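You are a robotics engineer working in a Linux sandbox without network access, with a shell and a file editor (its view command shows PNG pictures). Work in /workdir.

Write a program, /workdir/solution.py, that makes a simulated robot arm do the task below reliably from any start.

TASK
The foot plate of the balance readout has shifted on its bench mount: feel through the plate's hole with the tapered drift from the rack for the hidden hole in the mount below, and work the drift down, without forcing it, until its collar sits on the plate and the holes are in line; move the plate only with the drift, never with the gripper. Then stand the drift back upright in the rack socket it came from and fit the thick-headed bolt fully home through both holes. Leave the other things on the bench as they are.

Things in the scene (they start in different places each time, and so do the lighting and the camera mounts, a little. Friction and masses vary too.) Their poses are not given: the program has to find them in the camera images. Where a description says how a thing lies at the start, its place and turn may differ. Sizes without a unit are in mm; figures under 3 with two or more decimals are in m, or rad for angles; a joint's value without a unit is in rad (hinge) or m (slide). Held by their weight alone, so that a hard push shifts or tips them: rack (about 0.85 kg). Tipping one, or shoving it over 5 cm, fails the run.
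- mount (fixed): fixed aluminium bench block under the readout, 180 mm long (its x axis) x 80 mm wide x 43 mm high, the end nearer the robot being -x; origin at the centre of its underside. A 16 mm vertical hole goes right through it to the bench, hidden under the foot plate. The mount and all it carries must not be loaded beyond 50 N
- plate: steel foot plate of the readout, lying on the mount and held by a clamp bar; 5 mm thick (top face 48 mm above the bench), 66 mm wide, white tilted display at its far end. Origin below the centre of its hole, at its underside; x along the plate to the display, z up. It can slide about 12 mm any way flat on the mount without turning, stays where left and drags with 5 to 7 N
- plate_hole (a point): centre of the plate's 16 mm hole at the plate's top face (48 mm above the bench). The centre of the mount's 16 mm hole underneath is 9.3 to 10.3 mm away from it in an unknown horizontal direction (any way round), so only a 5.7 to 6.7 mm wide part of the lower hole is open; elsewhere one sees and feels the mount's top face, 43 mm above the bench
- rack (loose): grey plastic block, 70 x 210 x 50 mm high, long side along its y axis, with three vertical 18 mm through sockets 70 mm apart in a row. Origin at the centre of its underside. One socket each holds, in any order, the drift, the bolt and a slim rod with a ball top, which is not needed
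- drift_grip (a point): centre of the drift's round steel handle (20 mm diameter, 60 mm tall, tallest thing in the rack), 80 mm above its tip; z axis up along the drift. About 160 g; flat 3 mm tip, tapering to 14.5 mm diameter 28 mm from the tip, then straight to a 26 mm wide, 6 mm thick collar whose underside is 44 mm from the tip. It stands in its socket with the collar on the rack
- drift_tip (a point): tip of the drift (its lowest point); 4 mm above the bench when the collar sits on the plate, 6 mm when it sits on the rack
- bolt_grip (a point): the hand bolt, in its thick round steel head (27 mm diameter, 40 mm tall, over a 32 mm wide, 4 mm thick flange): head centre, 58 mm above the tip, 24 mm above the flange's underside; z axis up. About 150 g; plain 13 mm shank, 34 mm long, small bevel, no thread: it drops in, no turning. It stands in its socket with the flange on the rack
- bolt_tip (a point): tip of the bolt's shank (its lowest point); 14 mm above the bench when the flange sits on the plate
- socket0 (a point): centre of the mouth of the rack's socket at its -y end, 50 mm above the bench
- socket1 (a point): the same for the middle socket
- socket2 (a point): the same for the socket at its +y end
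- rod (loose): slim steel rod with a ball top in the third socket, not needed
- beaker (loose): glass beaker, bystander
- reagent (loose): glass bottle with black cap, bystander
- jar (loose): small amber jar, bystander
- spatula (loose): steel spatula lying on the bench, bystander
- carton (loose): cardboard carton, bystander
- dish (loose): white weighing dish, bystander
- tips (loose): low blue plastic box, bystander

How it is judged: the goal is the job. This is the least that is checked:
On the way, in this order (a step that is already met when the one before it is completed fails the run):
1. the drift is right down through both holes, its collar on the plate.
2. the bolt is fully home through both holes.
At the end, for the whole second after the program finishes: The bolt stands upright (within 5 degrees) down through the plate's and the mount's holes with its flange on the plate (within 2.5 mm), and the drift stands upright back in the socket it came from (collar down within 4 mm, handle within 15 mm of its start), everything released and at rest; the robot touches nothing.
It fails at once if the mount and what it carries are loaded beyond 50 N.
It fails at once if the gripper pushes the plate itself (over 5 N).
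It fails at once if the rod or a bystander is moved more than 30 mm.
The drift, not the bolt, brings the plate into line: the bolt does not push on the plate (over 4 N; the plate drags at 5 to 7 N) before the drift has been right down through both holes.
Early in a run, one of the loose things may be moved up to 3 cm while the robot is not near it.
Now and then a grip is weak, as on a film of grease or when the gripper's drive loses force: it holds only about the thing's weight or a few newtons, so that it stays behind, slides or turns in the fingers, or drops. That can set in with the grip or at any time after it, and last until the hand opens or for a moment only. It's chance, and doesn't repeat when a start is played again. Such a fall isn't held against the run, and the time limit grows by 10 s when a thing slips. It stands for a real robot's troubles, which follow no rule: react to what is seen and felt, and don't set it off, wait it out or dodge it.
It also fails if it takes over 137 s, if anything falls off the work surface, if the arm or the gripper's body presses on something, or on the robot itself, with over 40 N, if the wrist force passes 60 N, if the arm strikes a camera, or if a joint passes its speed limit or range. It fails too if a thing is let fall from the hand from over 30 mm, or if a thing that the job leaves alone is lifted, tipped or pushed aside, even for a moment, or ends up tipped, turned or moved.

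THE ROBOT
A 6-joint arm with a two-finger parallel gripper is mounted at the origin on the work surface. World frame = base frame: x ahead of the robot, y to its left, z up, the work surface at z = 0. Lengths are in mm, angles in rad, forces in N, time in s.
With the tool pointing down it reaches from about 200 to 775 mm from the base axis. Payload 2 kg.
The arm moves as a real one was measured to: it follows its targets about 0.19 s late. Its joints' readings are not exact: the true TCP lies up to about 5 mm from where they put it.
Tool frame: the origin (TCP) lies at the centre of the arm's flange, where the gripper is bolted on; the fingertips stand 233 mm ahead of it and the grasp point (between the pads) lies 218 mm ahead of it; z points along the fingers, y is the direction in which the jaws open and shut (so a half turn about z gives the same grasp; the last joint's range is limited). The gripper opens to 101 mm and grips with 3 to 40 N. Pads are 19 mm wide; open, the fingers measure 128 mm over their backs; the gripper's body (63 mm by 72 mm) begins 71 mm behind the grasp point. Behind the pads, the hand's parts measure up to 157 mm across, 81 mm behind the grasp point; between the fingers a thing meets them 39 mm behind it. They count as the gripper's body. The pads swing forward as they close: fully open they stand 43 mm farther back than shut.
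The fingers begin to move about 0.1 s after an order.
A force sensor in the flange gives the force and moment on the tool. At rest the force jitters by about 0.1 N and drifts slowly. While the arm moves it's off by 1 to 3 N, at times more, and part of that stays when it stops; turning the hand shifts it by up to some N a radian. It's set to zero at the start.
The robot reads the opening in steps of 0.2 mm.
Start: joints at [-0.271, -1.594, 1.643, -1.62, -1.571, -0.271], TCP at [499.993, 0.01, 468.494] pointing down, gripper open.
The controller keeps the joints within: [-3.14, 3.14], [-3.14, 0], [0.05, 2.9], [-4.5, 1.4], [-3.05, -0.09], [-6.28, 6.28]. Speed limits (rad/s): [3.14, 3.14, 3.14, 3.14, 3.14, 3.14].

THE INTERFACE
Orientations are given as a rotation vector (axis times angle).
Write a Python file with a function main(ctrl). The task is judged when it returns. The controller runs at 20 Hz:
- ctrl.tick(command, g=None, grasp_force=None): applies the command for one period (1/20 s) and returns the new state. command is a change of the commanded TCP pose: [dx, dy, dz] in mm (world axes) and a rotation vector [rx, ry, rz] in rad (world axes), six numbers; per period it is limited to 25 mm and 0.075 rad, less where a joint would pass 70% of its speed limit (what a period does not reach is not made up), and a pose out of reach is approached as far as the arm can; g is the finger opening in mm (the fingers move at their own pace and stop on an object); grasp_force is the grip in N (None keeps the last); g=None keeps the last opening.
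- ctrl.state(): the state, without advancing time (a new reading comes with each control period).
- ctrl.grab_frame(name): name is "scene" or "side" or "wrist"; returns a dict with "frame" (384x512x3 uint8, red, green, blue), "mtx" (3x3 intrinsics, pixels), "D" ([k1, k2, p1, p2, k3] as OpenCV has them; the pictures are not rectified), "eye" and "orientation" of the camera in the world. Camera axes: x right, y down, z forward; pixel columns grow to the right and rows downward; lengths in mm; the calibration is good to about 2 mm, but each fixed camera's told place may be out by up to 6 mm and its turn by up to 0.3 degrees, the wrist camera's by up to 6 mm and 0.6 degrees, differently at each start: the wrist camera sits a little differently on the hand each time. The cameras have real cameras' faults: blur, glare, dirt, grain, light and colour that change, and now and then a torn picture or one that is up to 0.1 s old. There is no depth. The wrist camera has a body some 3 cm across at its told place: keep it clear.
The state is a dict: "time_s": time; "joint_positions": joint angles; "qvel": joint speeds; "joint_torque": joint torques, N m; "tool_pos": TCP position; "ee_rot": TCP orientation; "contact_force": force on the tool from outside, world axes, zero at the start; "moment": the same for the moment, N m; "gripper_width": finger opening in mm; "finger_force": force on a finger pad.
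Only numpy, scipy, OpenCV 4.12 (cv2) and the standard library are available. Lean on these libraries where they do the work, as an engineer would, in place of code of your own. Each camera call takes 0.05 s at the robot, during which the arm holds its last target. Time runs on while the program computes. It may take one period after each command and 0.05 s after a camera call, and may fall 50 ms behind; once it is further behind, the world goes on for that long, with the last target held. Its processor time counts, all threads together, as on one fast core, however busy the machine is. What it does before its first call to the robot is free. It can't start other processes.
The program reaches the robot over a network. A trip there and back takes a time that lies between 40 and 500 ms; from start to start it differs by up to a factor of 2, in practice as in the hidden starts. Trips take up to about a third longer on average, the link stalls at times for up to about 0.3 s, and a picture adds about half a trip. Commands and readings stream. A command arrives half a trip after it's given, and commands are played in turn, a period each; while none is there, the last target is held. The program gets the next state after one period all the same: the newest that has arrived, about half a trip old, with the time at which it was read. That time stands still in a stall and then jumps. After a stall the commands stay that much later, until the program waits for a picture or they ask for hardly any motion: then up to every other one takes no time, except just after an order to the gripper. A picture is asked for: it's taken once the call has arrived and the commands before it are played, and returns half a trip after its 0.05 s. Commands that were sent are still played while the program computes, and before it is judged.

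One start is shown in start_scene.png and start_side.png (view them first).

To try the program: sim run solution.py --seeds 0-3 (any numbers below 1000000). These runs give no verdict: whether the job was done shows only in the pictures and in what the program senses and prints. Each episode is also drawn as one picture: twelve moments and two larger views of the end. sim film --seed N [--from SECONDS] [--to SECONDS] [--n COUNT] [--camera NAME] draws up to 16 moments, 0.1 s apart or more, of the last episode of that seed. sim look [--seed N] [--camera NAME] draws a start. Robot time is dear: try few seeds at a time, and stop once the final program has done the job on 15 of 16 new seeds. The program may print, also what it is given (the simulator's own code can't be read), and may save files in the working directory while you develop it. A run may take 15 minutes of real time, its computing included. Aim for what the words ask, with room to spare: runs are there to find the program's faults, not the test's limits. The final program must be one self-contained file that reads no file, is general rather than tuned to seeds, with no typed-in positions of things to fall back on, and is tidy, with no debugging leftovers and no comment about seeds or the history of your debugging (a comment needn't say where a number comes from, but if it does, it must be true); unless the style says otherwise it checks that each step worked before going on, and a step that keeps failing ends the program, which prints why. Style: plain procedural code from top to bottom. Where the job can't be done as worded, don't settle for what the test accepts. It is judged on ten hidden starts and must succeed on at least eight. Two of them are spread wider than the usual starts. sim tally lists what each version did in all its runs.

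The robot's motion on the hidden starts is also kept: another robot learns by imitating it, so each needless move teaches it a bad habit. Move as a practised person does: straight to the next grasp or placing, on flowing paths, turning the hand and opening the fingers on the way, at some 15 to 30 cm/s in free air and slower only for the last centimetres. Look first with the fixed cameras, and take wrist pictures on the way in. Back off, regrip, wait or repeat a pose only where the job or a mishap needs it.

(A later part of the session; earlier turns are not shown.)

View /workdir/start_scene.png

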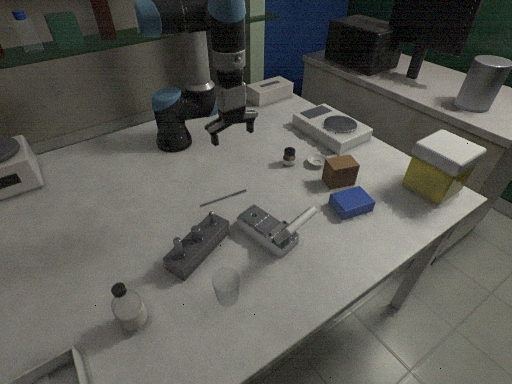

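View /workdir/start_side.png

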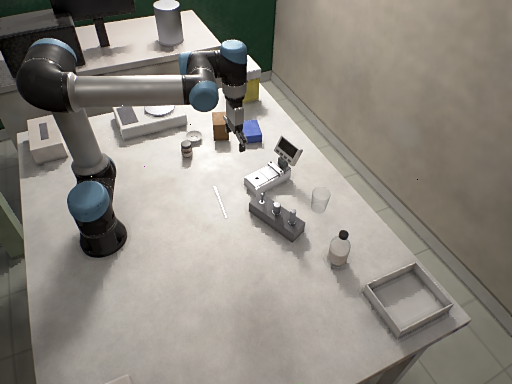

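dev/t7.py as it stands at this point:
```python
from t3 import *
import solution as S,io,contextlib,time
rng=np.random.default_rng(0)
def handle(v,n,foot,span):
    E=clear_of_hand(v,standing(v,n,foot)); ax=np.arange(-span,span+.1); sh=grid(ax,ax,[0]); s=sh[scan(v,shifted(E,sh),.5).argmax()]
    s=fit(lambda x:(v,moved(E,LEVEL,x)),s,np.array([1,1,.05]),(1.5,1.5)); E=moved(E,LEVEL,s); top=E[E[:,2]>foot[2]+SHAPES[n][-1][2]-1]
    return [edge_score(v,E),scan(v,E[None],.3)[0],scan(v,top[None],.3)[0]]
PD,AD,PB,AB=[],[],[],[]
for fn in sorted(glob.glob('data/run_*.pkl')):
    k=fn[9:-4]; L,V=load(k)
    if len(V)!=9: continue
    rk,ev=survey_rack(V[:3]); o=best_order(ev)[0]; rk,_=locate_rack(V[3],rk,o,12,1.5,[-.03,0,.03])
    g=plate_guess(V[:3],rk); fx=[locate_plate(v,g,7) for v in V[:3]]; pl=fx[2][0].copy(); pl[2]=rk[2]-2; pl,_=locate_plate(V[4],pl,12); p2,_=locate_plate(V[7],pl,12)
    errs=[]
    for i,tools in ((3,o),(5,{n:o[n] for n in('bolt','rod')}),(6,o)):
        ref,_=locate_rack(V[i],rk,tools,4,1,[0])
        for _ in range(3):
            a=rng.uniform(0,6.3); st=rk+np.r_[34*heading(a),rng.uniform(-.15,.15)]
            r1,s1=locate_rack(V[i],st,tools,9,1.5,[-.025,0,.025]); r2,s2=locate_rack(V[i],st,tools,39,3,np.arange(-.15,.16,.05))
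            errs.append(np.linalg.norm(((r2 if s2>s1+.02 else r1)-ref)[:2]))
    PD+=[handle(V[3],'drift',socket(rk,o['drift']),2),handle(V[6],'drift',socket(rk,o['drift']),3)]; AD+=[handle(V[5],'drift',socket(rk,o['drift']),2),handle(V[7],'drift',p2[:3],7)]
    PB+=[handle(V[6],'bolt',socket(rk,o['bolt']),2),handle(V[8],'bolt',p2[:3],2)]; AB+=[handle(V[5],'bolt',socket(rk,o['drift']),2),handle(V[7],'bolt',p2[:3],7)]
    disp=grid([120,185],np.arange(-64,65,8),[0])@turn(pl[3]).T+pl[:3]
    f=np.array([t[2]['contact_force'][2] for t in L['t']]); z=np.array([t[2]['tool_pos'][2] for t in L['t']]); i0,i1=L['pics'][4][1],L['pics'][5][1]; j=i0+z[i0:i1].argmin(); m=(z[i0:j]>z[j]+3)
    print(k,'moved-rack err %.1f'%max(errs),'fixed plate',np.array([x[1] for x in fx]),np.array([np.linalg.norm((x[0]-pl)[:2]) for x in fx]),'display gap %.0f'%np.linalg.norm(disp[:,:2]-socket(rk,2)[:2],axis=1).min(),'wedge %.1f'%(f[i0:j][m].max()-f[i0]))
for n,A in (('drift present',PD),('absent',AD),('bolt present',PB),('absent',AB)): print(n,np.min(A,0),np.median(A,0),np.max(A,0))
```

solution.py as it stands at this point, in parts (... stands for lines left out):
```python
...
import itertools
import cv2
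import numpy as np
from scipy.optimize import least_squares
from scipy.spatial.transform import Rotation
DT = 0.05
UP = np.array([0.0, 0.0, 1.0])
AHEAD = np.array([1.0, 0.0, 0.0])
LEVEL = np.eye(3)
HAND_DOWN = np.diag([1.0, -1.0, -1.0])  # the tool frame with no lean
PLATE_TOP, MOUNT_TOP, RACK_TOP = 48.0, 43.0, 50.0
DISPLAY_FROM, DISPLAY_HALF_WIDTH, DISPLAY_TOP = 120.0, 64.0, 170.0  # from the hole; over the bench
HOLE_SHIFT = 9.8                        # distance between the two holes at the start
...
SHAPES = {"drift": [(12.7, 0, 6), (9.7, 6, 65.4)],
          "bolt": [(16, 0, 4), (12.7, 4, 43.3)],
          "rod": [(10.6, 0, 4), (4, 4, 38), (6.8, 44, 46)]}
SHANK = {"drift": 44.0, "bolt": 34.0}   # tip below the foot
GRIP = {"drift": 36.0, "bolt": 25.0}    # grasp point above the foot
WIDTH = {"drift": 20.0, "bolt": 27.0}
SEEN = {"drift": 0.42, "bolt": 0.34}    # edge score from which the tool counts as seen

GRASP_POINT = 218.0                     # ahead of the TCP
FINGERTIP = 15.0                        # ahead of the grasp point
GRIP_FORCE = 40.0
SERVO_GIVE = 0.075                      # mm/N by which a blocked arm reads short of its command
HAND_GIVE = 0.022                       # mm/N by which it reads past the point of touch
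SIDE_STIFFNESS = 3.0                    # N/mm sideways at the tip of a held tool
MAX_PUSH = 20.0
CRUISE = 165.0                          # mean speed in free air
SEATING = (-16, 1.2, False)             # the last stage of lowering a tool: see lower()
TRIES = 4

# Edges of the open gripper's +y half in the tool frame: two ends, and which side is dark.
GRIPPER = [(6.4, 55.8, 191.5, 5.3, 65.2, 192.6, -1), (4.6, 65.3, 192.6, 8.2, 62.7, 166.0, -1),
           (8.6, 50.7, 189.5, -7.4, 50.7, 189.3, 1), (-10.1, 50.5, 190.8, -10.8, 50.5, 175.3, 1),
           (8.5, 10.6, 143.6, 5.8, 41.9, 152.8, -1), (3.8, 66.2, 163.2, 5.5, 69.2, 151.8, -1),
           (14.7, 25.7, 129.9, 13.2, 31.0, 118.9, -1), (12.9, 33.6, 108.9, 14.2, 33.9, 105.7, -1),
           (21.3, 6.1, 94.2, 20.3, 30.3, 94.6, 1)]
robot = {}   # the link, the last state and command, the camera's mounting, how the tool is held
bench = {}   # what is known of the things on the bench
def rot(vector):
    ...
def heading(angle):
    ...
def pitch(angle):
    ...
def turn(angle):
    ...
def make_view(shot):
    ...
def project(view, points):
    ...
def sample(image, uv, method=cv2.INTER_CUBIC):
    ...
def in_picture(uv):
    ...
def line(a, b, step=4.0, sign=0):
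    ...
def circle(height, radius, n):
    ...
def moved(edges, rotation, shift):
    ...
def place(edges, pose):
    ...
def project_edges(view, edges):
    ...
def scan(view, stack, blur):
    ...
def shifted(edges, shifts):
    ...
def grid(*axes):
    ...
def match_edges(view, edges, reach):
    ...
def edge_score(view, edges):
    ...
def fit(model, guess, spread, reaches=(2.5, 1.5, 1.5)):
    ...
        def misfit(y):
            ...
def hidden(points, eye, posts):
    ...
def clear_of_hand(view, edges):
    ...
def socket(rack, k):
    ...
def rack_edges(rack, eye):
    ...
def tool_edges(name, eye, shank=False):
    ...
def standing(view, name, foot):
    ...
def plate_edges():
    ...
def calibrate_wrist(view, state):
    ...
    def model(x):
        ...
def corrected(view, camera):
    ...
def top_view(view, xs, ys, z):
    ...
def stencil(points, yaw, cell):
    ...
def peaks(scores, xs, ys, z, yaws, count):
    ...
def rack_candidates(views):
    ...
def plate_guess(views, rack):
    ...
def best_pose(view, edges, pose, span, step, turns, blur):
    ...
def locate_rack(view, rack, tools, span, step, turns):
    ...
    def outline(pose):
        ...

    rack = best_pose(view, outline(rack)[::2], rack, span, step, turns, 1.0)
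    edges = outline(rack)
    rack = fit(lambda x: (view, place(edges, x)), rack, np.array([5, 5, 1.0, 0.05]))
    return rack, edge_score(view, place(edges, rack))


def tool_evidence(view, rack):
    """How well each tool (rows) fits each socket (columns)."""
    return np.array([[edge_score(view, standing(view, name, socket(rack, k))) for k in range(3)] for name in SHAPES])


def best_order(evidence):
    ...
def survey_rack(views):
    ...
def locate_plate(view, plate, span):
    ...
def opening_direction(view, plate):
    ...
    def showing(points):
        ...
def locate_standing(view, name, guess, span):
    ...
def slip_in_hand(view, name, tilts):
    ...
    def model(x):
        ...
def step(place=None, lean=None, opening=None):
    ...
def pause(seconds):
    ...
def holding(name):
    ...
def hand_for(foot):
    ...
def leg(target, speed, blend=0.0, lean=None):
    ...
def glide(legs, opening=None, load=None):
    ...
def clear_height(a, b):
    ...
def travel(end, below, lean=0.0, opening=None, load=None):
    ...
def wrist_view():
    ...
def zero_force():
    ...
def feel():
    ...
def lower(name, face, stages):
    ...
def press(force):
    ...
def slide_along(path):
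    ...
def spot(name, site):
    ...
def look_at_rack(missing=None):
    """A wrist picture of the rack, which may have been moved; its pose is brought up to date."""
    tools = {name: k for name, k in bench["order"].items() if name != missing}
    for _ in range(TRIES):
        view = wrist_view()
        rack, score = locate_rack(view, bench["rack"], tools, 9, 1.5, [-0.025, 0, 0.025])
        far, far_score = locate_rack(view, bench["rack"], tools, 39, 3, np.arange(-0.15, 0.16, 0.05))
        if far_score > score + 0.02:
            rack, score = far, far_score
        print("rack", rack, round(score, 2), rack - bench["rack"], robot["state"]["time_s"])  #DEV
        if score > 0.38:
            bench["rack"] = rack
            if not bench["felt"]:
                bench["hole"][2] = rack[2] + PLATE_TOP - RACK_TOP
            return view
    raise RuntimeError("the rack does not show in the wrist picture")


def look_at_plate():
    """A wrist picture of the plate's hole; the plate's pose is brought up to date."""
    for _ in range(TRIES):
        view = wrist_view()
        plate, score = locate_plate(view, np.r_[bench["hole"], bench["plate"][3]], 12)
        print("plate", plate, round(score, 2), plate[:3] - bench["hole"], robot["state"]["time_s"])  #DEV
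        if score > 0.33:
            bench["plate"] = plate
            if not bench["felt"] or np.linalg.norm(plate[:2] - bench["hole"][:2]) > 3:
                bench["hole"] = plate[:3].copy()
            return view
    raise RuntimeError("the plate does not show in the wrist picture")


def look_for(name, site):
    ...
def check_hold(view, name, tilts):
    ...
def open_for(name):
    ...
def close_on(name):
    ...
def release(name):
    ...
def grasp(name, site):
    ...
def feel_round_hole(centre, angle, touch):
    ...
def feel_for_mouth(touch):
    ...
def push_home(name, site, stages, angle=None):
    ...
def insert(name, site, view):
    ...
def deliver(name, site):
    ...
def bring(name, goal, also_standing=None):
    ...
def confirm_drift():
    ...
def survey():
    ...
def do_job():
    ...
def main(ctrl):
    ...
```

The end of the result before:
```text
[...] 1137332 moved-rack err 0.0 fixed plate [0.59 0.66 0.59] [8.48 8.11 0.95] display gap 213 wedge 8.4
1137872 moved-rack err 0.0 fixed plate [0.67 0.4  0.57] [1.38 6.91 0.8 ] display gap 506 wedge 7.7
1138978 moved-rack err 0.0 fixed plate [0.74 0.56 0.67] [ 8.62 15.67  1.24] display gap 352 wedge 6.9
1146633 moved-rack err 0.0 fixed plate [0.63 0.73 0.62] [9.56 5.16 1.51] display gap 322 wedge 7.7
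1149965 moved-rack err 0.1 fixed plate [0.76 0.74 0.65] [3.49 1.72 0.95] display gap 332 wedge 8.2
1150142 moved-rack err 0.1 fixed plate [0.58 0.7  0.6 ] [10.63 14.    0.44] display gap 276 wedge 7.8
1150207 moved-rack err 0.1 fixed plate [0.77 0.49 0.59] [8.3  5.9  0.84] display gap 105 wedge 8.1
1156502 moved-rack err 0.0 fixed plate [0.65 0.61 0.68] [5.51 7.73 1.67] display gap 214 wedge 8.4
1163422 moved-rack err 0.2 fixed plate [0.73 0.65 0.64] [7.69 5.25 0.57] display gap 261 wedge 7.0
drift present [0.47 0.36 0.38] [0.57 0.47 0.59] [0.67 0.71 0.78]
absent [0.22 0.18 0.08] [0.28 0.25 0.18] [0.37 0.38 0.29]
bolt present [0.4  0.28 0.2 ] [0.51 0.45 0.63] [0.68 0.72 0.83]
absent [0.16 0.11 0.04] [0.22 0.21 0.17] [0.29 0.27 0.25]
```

```bash
cd /workdir; python3 - <<'E'
s=open('solution.py').read()
def rep(a,b):
    global s
    assert s.count(a)==1,(s.count(a),a)
    s=s.replace(a,b)
rep('''        rack, score = locate_rack(view, bench["rack"], tools, 9, 1.5, [-0.025, 0, 0.025])
        far, far_score = locate_rack(view, bench["rack"], tools, 39, 3, np.arange(-0.15, 0.16, 0.05))
        if far_score > score + 0.02:
            rack, score = far, far_score
''','''        rack, score = track_rack(view, bench["rack"], tools)
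''')
rep('''def tool_evidence''','''def track_rack(view, rack, tools):
    """The rack's pose in a close picture, whether it has stayed at `rack` or been moved, and how well it fits."""
    shoved, _ = locate_rack(view, rack, tools, 39, 3, np.arange(-0.2, 0.21, 0.05))
    fits = [locate_rack(view, np.r_[guess[:2], rack[2], guess[3]], tools, 7, 1, [-0.02, 0, 0.02]) for guess in (rack, shoved)]
    return max(fits, key=lambda found: found[1])


def tool_evidence''')
rep('bench["plate"][3]], 12)','bench["plate"][3]], 18)')
rep("MAX_PUSH = 20.0","MAX_PUSH = 18.0")
open('solution.py','w').write(s)
t=open('dev/t7.py').read()
i=t.index("            r1,s1="); j=t.index("    PD+=")
t=t[:i]+"            t0=time.process_time(); errs.append(np.linalg.norm((track_rack(V[i],st,tools)[0]-ref)[:2])); dt=time.process_time()-t0\n    pe=[np.linalg.norm((locate_plate(V[i],p+np.r_[15*heading(rng.uniform(0,6.3)),rng.uniform(-.04,.04)],18)[0]-p)[:2]) for i,p in ((4,pl),(7,p2)) for _ in range(4)]; print(k,round(max(errs),1),round(max(pe),1),round(dt,2)); continue\n"+t[j:t.index("for n,A in")]
open('dev/t8.py','w').write(t)
E
OMP_NUM_THREADS=1 python3 dev/t8.py; sed -n '1,62p;/^def slip_in_hand/,$p' solution.py
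```

```text
1123759 0.0 0.0 0.26
1126169 0.0 0.0 0.25
1133375 1.4 0.3 0.18
1134634 0.0 0.0 0.25
1134944 0.0 0.1 0.24
1137332 0.0 0.0 0.2
1137872 0.0 0.0 0.25
1138978 0.0 0.0 0.21
1146633 0.0 0.1 0.18
1149965 0.0 0.1 0.26
1150142 0.0 1.3 0.27
1150207 0.0 0.4 0.3
1156502 0.0 1.1 0.25
1163422 0.0 0.0 0.26
"""Line up the readout's foot plate with the drift, put the drift back and fit the bolt.

Units are mm, N, s and rad. The hand's "place" is that of its grasp point. It points straight down,
and only takes a "lean" about the jaws' axis to right a tool that has turned in the fingers. A tool's
"foot" is the centre of the underside of its collar or flange. The poses of the rack and of the plate
are (x, y, z, yaw) of the centre of the rack's top face and of the mouth of the plate's hole.
"""
import itertools

import cv2
import numpy as np
from scipy.optimize import least_squares
from scipy.spatial.transform import Rotation

DT = 0.05
UP = np.array([0.0, 0.0, 1.0])
AHEAD = np.array([1.0, 0.0, 0.0])
LEVEL = np.eye(3)
HAND_DOWN = np.diag([1.0, -1.0, -1.0])  # the tool frame with no lean

PLATE_TOP, MOUNT_TOP, RACK_TOP = 48.0, 43.0, 50.0
DISPLAY_FROM, DISPLAY_HALF_WIDTH, DISPLAY_TOP = 120.0, 64.0, 170.0  # from the hole; over the bench
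HOLE_SHIFT = 9.8                        # distance between the two holes at the start
# Each tool above its foot as it shows in pictures: a stack of cylinders (radius, bottom, top).
SHAPES = {"drift": [(12.7, 0, 6), (9.7, 6, 65.4)],
          "bolt": [(16, 0, 4), (12.7, 4, 43.3)],
          "rod": [(10.6, 0, 4), (4, 4, 38), (6.8, 44, 46)]}
SHANK = {"drift": 44.0, "bolt": 34.0}   # tip below the foot
GRIP = {"drift": 36.0, "bolt": 25.0}    # grasp point above the foot
WIDTH = {"drift": 20.0, "bolt": 27.0}
SEEN = {"drift": 0.42, "bolt": 0.34}    # edge score from which the tool counts as seen

GRASP_POINT = 218.0                     # ahead of the TCP
FINGERTIP = 15.0                        # ahead of the grasp point
GRIP_FORCE = 40.0
SERVO_GIVE = 0.075                      # mm/N by which a blocked arm reads short of its command
HAND_GIVE = 0.022                       # mm/N by which it reads past the point of touch
SIDE_STIFFNESS = 3.0                    # N/mm sideways at the tip of a held tool
MAX_PUSH = 18.0
CRUISE = 165.0                          # mean speed in free air
SEATING = (-16, 1.2, False)             # the last stage of lowering a tool: see lower()
TRIES = 4

# Edges of the open gripper's +y half in the tool frame: two ends, and which side is dark.
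GRIPPER = [(6.4, 55.8, 191.5, 5.3, 65.2, 192.6, -1), (4.6, 65.3, 192.6, 8.2, 62.7, 166.0, -1),
           (8.6, 50.7, 189.5, -7.4, 50.7, 189.3, 1), (-10.1, 50.5, 190.8, -10.8, 50.5, 175.3, 1),
           (8.5, 10.6, 143.6, 5.8, 41.9, 152.8, -1), (3.8, 66.2, 163.2, 5.5, 69.2, 151.8, -1),
           (14.7, 25.7, 129.9, 13.2, 31.0, 118.9, -1), (12.9, 33.6, 108.9, 14.2, 33.9, 105.7, -1),
           (21.3, 6.1, 94.2, 20.3, 30.3, 94.6, 1)]

robot = {}   # the link, the last state and command, the camera's mounting, how the tool is held
bench = {}   # what is known of the things on the bench


def rot(vector):
    return Rotation.from_rotvec(vector).as_matrix()


def heading(angle):
    return np.array([np.cos(angle), np.sin(angle), 0.0])


def slip_in_hand(view, name, tilts):
    """How far the held tool has slid down and tilted since its hold was last known."""
    foot, lean = robot["foot"], pitch(robot["tilt"])
    eye = (view["eye"] - view["hand"] - view["axes"] @ foot) @ view["axes"] @ lean
    edges = moved(tool_edges(name, eye, shank=True), lean, foot)

    def model(x):
        slide, tilt, sideways = x
        pivot = view["axes"] @ pitch(tilt)
        return view, moved(edges, pivot, view["hand"] + pivot @ lean @ [sideways, 0, -slide])

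    spread = np.array([1.5, 0.01, 0.5])
    still = fit(model, np.zeros(3), spread, (1.5,))
    grips = np.arange(SHAPES[name][0][2] + FINGERTIP - 1, SHAPES[name][-1][2] + 10, 1.5)
    poses = grid(grips + foot @ lean @ UP, tilts, [0])
    slipped = fit(model, poses[scan(view, np.array([model(x)[1] for x in poses]), 0.5).argmax()], spread, (1.5,))
    clearly = edge_score(*model(slipped)) > max(edge_score(*model(still)) + 0.08, 0.36)
    print("   in hand", name, still, slipped, np.array([edge_score(*model(x)) for x in (still, slipped)]))  #DEV
    slide, tilt, _ = slipped if clearly else still
    return slide * (abs(slide) > 2.5), tilt * (abs(tilt) > 0.04)


# ---------------------------------------------------------------- moving and feeling

def step(place=None, lean=None, opening=None):
    """One control period towards a pose of the hand."""
    place = robot["place"] if place is None else np.array(place, float)
    lean = robot["lean"] if lean is None else lean
    move = place - robot["place"] + GRASP_POINT * (pitch(lean) - pitch(robot["lean"])) @ UP
    state = robot["ctrl"].tick(np.r_[move, 0, lean - robot["lean"], 0], opening, None if opening is None else GRIP_FORCE)
    read = state["tool_pos"] + GRASP_POINT * rot(state["ee_rot"]) @ UP
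    robot.update(place=place, lean=lean, state=state, read=read)


def pause(seconds):
    for _ in range(round(seconds / DT)):
        step()


def holding(name):
    """Whether the fingers are closed on the tool."""
    return abs(robot["state"]["gripper_width"] - WIDTH[name]) < 4.5 and robot["closed"]


def hand_for(foot):
    """The hand's place when it holds the tool upright with its foot there."""
    return foot - pitch(-robot["tilt"]) @ robot["foot"]


def leg(target, speed, blend=0.0, lean=None):
    """A stretch of a glide at a mean speed; the next one sets off `blend` mm before this one ends."""
    return target, speed, blend, lean


def glide(legs, opening=None, load=None):
    """Flow through the legs. If the tool `load` is lost on the way, brake and return False."""
    u = np.linspace(0, 1, 201)
    ease = u ** 3 * (10 - 15 * u + 6 * u * u)
    start = here = np.r_[robot["place"], robot["lean"]]
    begin, plan = 0.0, []
    for target, speed, blend, lean in legs:
        move = np.r_[target, here[3] if lean is None else lean] - here
        length = np.linalg.norm(move[:3])
        duration = max(length / speed, 0.35 + 0.04 * np.sqrt(length), abs(move[3]) / 0.4)
        plan.append((move, begin, duration))
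        begin += duration * (1 if abs(move[3]) > 0.1 else np.interp(1 - blend / (length + 1e-6), ease, u))
        here = here + move
    end = max(begin + duration for _, begin, duration in plan)
    t, rate, path, lags = 0.0, 1.0, [], []
    while t < end and rate > 0:
        t += rate * DT
        pose = start + sum(move * np.interp((t - begin) / duration, u, ease) for move, begin, duration in plan)
        step(pose[:3], pose[3], None if path else opening)
        path.append(pose[:3])
        if np.linalg.norm(robot["read"] - start[:3]) > 15:
            lags.append(len(path) - 1 - np.linalg.norm(path - robot["read"], axis=1).argmin())
        if load and not holding(load):
            rate -= 0.125
    if len(lags) > 10:
        robot["lag"] = np.clip(DT * np.median(lags), 0.3, 1.0)
    return not load or holding(load)


def clear_height(a, b):
    """The height that clears the tools, and the readout's display if it is near the way from a to b."""
    x, y, _ = ((np.linspace(a, b, 50) - bench["plate"][:3]) @ turn(bench["plate"][3])).T
    near_display = np.any((x > DISPLAY_FROM - 45) & (np.abs(y) < DISPLAY_HALF_WIDTH + 45))
    return (DISPLAY_TOP if near_display else RACK_TOP + SHAPES["drift"][-1][2]) + 14


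def travel(end, below, lean=0.0, opening=None, load=None):
    """Go to `end` over everything on the bench, with something reaching `below` the grasp point."""
    here = robot["place"]
    height = clear_height(here, end) + below
    legs = [leg([*end[:2], max(height, end[2])], CRUISE, 45, lean)]
    if here[2] < height - 3:
        legs.insert(0, leg([*here[:2], max(height, end[2])], 130, 45 if load else 12))
    if end[2] < height:
        legs.append(leg(end, 120))
    return glide(legs, opening, load)


def wrist_view():
    """A wrist picture, taken once the arm has caught up with its command."""
    for _ in range(TRIES):
        pause(0.35)
        view = corrected(make_view(robot["ctrl"].grab_frame("wrist")), robot["camera"])
        step()
        if np.linalg.norm(view["hand"] - robot["place"]) < 1.6:
            return view
    raise RuntimeError("the arm does not reach its target")


def zero_force():
    robot["zero"] = robot["state"]["contact_force"][2], np.array(robot["state"]["moment"])


def feel():
    """The upward force on the held tool, and the sideways force on it as the moment tells it."""
    state = robot["state"]
    moment = (state["moment"] - robot["zero"][1]) * (abs(robot["lean"]) < 0.1)
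    lever = (state["tool_pos"][2] - PLATE_TOP) / 1000
    return state["contact_force"][2] - robot["zero"][0], np.array([-moment[1], moment[0], 0]) / lever


def lower(name, face, stages):
    """Lower the held tool, yielding sideways, until it stops on something or the stages end.

    A stage is (height of the foot over `face` at which it ends, lead, wedging). The readings come
    late, so the command runs at most `lead` mm ahead of them: that bounds the force of a dead stop.
    A stop shows as a steep rise of the force; while wedging, only as a force over MAX_PUSH.
    """
    seat = hand_for(face * UP)[2]
    bottom = max(seat + stages[-1][0], face + FINGERTIP + 3)
    speed, pressed, history = 0.0, 0, [(np.inf, max(feel()[0], 0.0))]
    for _ in range(round(25 / DT)):
        push, side = feel()
        read, place = robot["read"], robot["place"]
        lead = next((s for s in stages if place[2] - seat > s[0]), stages[-1])[1]
        wedging = next((s for s in stages if read[2] - seat > s[0]), stages[-1])[2]
        ahead = read[2] - place[2] - SERVO_GIVE * max(push, 0)
        rise = push - np.median([force for z, force in history if z > read[2] + 0.6][-3:])
        history.append((read[2], push))
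        pressed = pressed + 1 if push > MAX_PUSH or (rise > 4 and not wedging) else 0
        if pressed >= 4 or read[2] < bottom + 0.5 or not holding(name):
            return
        speed += 0.5 * (lead / robot["lag"] - speed)
        move = -UP * max(min(speed * DT, lead - ahead, place[2] - bottom), 0) * (not pressed)
        size = np.linalg.norm(side)
        if size > 0.8 and 2 < read[2] - seat < SHANK[name]:
            short = (read - place) @ side / size + (size - 0.5) / SIDE_STIFFNESS
            move = move + side / size * np.clip(0.3 * short, 0, 0.3)
        step(place + move)


def press(force):
    """After a stop, set the height at which the tool presses with about `force`; returns the height of touch."""
    touch = robot["read"][2] + HAND_GIVE * feel()[0]
    target = [*robot["place"][:2], touch - (SERVO_GIVE + HAND_GIVE) * force]
    for place in np.linspace(robot["place"], target, 4)[1:]:
        step(place)
    return touch


def slide_along(path):
    """Slide the lightly pressed tip along a path (rows of x, y); the index at which it sinks, or None."""
    pause(robot["lag"])
    pressed = feel()[0]
    length = np.r_[0, np.cumsum(np.linalg.norm(np.diff(path, axis=0), axis=1))]
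    marks = np.arange(0, length[-1] + 6 * robot["lag"], 6 * DT)
    sunk = []
    for i in np.interp(marks, length, np.arange(len(path))).astype(int):
        step([*path[i], robot["place"][2]])
        push, side = feel()
        if push < min(0.35 * pressed, 2.5) or np.linalg.norm(side) > 5.5:
            sunk.append(np.linalg.norm(path[:i + 1] - robot["read"][:2], axis=1).argmin())
            if len(sunk) >= 3:
                return sunk[0]
        else:
            sunk = []
    return None


# ---------------------------------------------------------------- looking on the way in

def spot(name, site):
    """Where the tool's foot is when it stands in the "rack" or in the "plate"."""
    return socket(bench["rack"], bench["order"][name]) if site == "rack" else bench["hole"]


def look_at_rack(missing=None):
    """A wrist picture of the rack, which may have been moved; its pose is brought up to date."""
    tools = {name: k for name, k in bench["order"].items() if name != missing}
    for _ in range(TRIES):
        view = wrist_view()
        rack, score = track_rack(view, bench["rack"], tools)
        print("rack", rack, round(score, 2), rack - bench["rack"], robot["state"]["time_s"])  #DEV
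        if score > 0.38:
            bench["rack"] = rack
            if not bench["felt"]:
                bench["hole"][2] = rack[2] + PLATE_TOP - RACK_TOP
            return view
    raise RuntimeError("the rack does not show in the wrist picture")


def look_at_plate():
    """A wrist picture of the plate's hole; the plate's pose is brought up to date."""
    for _ in range(TRIES):
        view = wrist_view()
        plate, score = locate_plate(view, np.r_[bench["hole"], bench["plate"][3]], 18)
        print("plate", plate, round(score, 2), plate[:3] - bench["hole"], robot["state"]["time_s"])  #DEV
        if score > 0.33:
            bench["plate"] = plate
            if not bench["felt"] or np.linalg.norm(plate[:2] - bench["hole"][:2]) > 3:
                bench["hole"] = plate[:3].copy()
            return view
    raise RuntimeError("the plate does not show in the wrist picture")


def look_for(name, site):
    """Hover with open fingers just short of the tool's site; the picture, and whether the tool stands there."""
    travel(spot(name, site) + (81 + FINGERTIP) * UP - 20 * AHEAD, FINGERTIP, opening=open_for(name))
    for _ in range(2):
        view = look_at_rack() if site == "rack" else wrist_view()
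        foot, seen = locate_standing(view, name, spot(name, site), 2 if site == "rack" else 7)
        if seen:
            if site == "plate":
                bench["hole"] = foot
            break
    return view, seen


def check_hold(view, name, tilts):
    """Bring the tool's place in the fingers up to date from a picture."""
    slide, tilt = slip_in_hand(view, name, tilts)
    robot["foot"] = pitch(tilt) @ (robot["foot"] - slide * pitch(robot["tilt"]) @ UP)
    robot["tilt"] += tilt
    if slide or tilt:
        robot["slipped"] = True
        print(f"The {name} has slid {slide:.0f} mm and turned {np.degrees(tilt):.0f} degrees in the fingers.")


# ---------------------------------------------------------------- handling the tools

def open_for(name):
    robot["closed"] = False
    return WIDTH[name] + 22


def close_on(name):
    """Close the fingers; whether they hold the tool firmly."""
    step(opening=WIDTH[name] - 12)
    robot["closed"] = True
    firm = 0
    for _ in range(round((robot["lag"] + 1.2) / DT)):
        step()
        firm = firm + 1 if robot["state"]["finger_force"] > 0.6 * GRIP_FORCE else 0
        if firm >= 2:
            return holding(name)
    return False


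def release(name):
    step(opening=open_for(name))
    for _ in range(round(3 / DT)):
        step()
        if robot["state"]["gripper_width"] > WIDTH[name] + 4:
            return
    raise RuntimeError("the fingers do not open")


def grasp(name, site):
    """From the hover, come down round the standing tool and grip it; whether the grip is firm."""
    place = spot(name, site) + GRIP[name] * UP
    glide([leg([*place[:2], robot["place"][2] - 8], 120, 12), leg(place, 100)])
    pause(0.1)
    robot.update(foot=-GRIP[name] * UP, tilt=0.0, slipped=False)
    for _ in range(2):
        if close_on(name):
            return True
        print(f"The grip on the {name} is not firm.")
        release(name)
    return False


def feel_round_hole(centre, angle, touch):
    """The drift's tip is on the mount: slide it round inside the plate's hole, and leave it over the opening."""
    angles = angle + np.radians(np.arange(0, 440, 2))
    path = hand_for(centre)[:2] + 4.5 * np.c_[np.cos(angles), np.sin(angles)]
    i = slide_along(path)
    print("   felt", i)  #DEV
    i = 0 if i is None else min(i + (17 if i else 0), len(path) - 1)
    glide([leg([*path[i], touch + 0.4], 20)])
    return angles[i]


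def feel_for_mouth(touch):
    """The tip is on the rim of a hole: slide it in a widening spiral, and leave it over the hole."""
    angles = np.linspace(0, 6 * np.pi, 300)
    path = robot["place"][:2] + (0.24 * angles * [np.cos(angles), np.sin(angles)]).T
    i = slide_along(path)
    print("   spiral", i)  #DEV
    glide([leg([*path[i or 0], touch + 0.4], 20)])


def push_home(name, site, stages, angle=None):
    """Lower the held tool until its collar sits, feeling for the hole if it stops short; False if it is lost."""
    foot = spot(name, site)
    for _ in range(TRIES + 1):
        lower(name, foot[2], stages)
        if not holding(name):
            return False
        height = robot["read"][2] + HAND_GIVE * feel()[0] - hand_for(foot)[2]
        print("   stop at", round(height, 2), round(feel()[0], 1), robot["state"]["time_s"])  #DEV
        if abs(height) < 2.2 and feel()[0] > 3:
            press(0.5)
            return True
        touch = press(6)
        check_hold(wrist_view(), name, [0])
        height = touch - hand_for(foot)[2]
        if height < 3.5:
            robot["slipped"] = True
            press(0.5)
            return True
        if height < SHANK[name] - 9:
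            glide([leg([*robot["place"][:2], touch + 2], 20)])
        elif angle is None:
            feel_for_mouth(touch)
        else:
            angle = feel_round_hole(foot, angle, touch)
        pause(robot["lag"])
    raise RuntimeError(f"the {name} does not go down into the {site}")


def insert(name, site, view):
    """From the hover, put the held tool down into its hole; False if it is lost."""
    foot, tip, angle = spot(name, site), SHANK[name], None
    if name == "bolt":
        entry = foot + (tip + 1.5) * UP
        stages = [(tip - 8.5, 2.2, False), (2, 9, False), SEATING]
    elif site == "plate":
        angle = opening_direction(view, bench["plate"])
        print("dir", np.degrees(angle), robot["lag"])  #DEV
        entry = foot + 4.5 * heading(angle) + (tip + 1.5) * UP
        stages = [(tip - 8.5, 2.2, False), (8, 2.8, True), (1.5, 2.8, False), SEATING]
    else:
        entry = foot + (tip - 12 if robot["slipped"] else 2.5) * UP
        stages = [(3, 2.8, False), SEATING]
    over = np.r_[entry[:2], foot[2] + tip + 14]
    if not glide([leg(hand_for(over), 120, 22, -robot["tilt"]), leg(hand_for(entry), 70)], load=name):
        return False
    bench["site"][name] = site
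    return push_home(name, site, stages, angle)


def deliver(name, site):
    """Carry the held tool to a site and put it in; False if it is lost on the way."""
    above, short = (42, 45) if site == "plate" else (70, 25)
    end = hand_for(spot(name, site) + (above + SHANK[name]) * UP - short * AHEAD)
    if not travel(end, hand_for(SHANK[name] * UP)[2], -robot["tilt"], load=name):
        return False
    view = look_at_plate() if site == "plate" else look_at_rack(missing=name)
    if not holding(name):
        return False
    zero_force()
    check_hold(view, name, np.radians(np.arange(-24, 25, 2)))
    return insert(name, site, view)


def bring(name, goal, also_standing=None):
    """Take the tool from where it is and seat it at the goal, taking it again if it is lost."""
    lost = False
    for _ in range(TRIES + 1):
        if not holding(name):
            site = bench["site"][name]
            view, seen = look_for(name, site)
            if lost and not seen:
                raise RuntimeError(f"the {name} has fallen and no longer stands in the {site}")
            if lost and site == goal:
                return
            if also_standing and not locate_standing(view, also_standing, spot(also_standing, "rack"), 3)[1]:
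                if not look_for(also_standing, "rack")[1]:
                    raise RuntimeError(f"the {also_standing} does not stand in its socket")
                also_standing = None
                continue
            if not grasp(name, site):
                continue
        if deliver(name, goal):
            return
        print(f"The {name} has slipped out of the fingers.")
        lost = True
    raise RuntimeError(f"the {name} could not be brought to the {goal}")


def confirm_drift():
    """Note where the seated drift says the holes are; after a slip, grip it afresh and press it home first."""
    for _ in range(TRIES):
        if holding("drift"):
            foot = robot["place"] - hand_for(np.zeros(3))
            if not robot["slipped"] and robot["state"]["finger_force"] > 0.6 * GRIP_FORCE:
                moved_by = np.linalg.norm(foot[:2] - bench["plate"][:2])
                print(f"The drift is down to its collar, {moved_by:.1f} mm from where the plate's hole was.")
                bench.update(hole=foot, felt=True)
                return
            bench["hole"][:2] = foot[:2]
            release("drift")
        if not look_for("drift", "plate")[1]:
            raise RuntimeError("the drift does not stand in the plate")
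        zero_force()
        if grasp("drift", "plate"):
            push_home("drift", "plate", [(-3, 0.8, True)])
    raise RuntimeError("the drift cannot be confirmed to sit on the plate")


# ---------------------------------------------------------------- the job

def survey():
    """From the start pose, find the rack, the order of its tools and the plate."""
    for _ in range(TRIES):
        views = [make_view(robot["ctrl"].grab_frame(name)) for name in ("scene", "side", "wrist")]
        robot["camera"] = calibrate_wrist(views[2], robot["state"])
        views[2] = corrected(views[2], robot["camera"])
        found = survey_rack(views)
        if found is None or robot["camera"]["score"] < 0.5:
            continue
        rack, evidence = found
        order, _, lead = best_order(evidence)
        guess = plate_guess(views, rack)
        for view in views[::-1]:
            plate, score = locate_plate(view, guess, 7)
            if score > 0.4:
                break
        print("survey", rack, order, round(lead, 2), plate, round(score, 2), round(robot["camera"]["score"], 2))  #DEV
        if lead > 0.3 and score > 0.4:
            bench.update(rack=rack, order=order, plate=plate, hole=plate[:3].copy(), felt=False, site={"drift": "rack", "bolt": "rack"})
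            return
    raise RuntimeError("the rack, its tools or the plate cannot be made out")


def do_job():
    survey()
    bring("drift", "plate")
    confirm_drift()
    bring("drift", "rack")
    release("drift")
    bring("bolt", "plate", also_standing="drift")
    print("bolt", robot["place"] + robot["foot"] - bench["hole"])  #DEV
    release("bolt")
    glide([leg([*robot["place"][:2], bench["hole"][2] + 65 + FINGERTIP], 120)])
    if not any(locate_standing(wrist_view(), "bolt", bench["hole"], 2)[1] for _ in range(2)):
        raise RuntimeError("the bolt is not seen standing in the plate")


def main(ctrl):
    np.set_printoptions(precision=2, suppress=True, linewidth=200)  #DEV
    state = ctrl.state()
    place = state["tool_pos"] - GRASP_POINT * UP
    robot.update(ctrl=ctrl, state=state, place=place, read=place, lean=0.0, lag=0.7, closed=False)
    try:
        do_job()
        print("Done: the bolt is home and the drift is back in its socket.")
    except RuntimeError as reason:
        print(f"Stopped: {reason}.")
```

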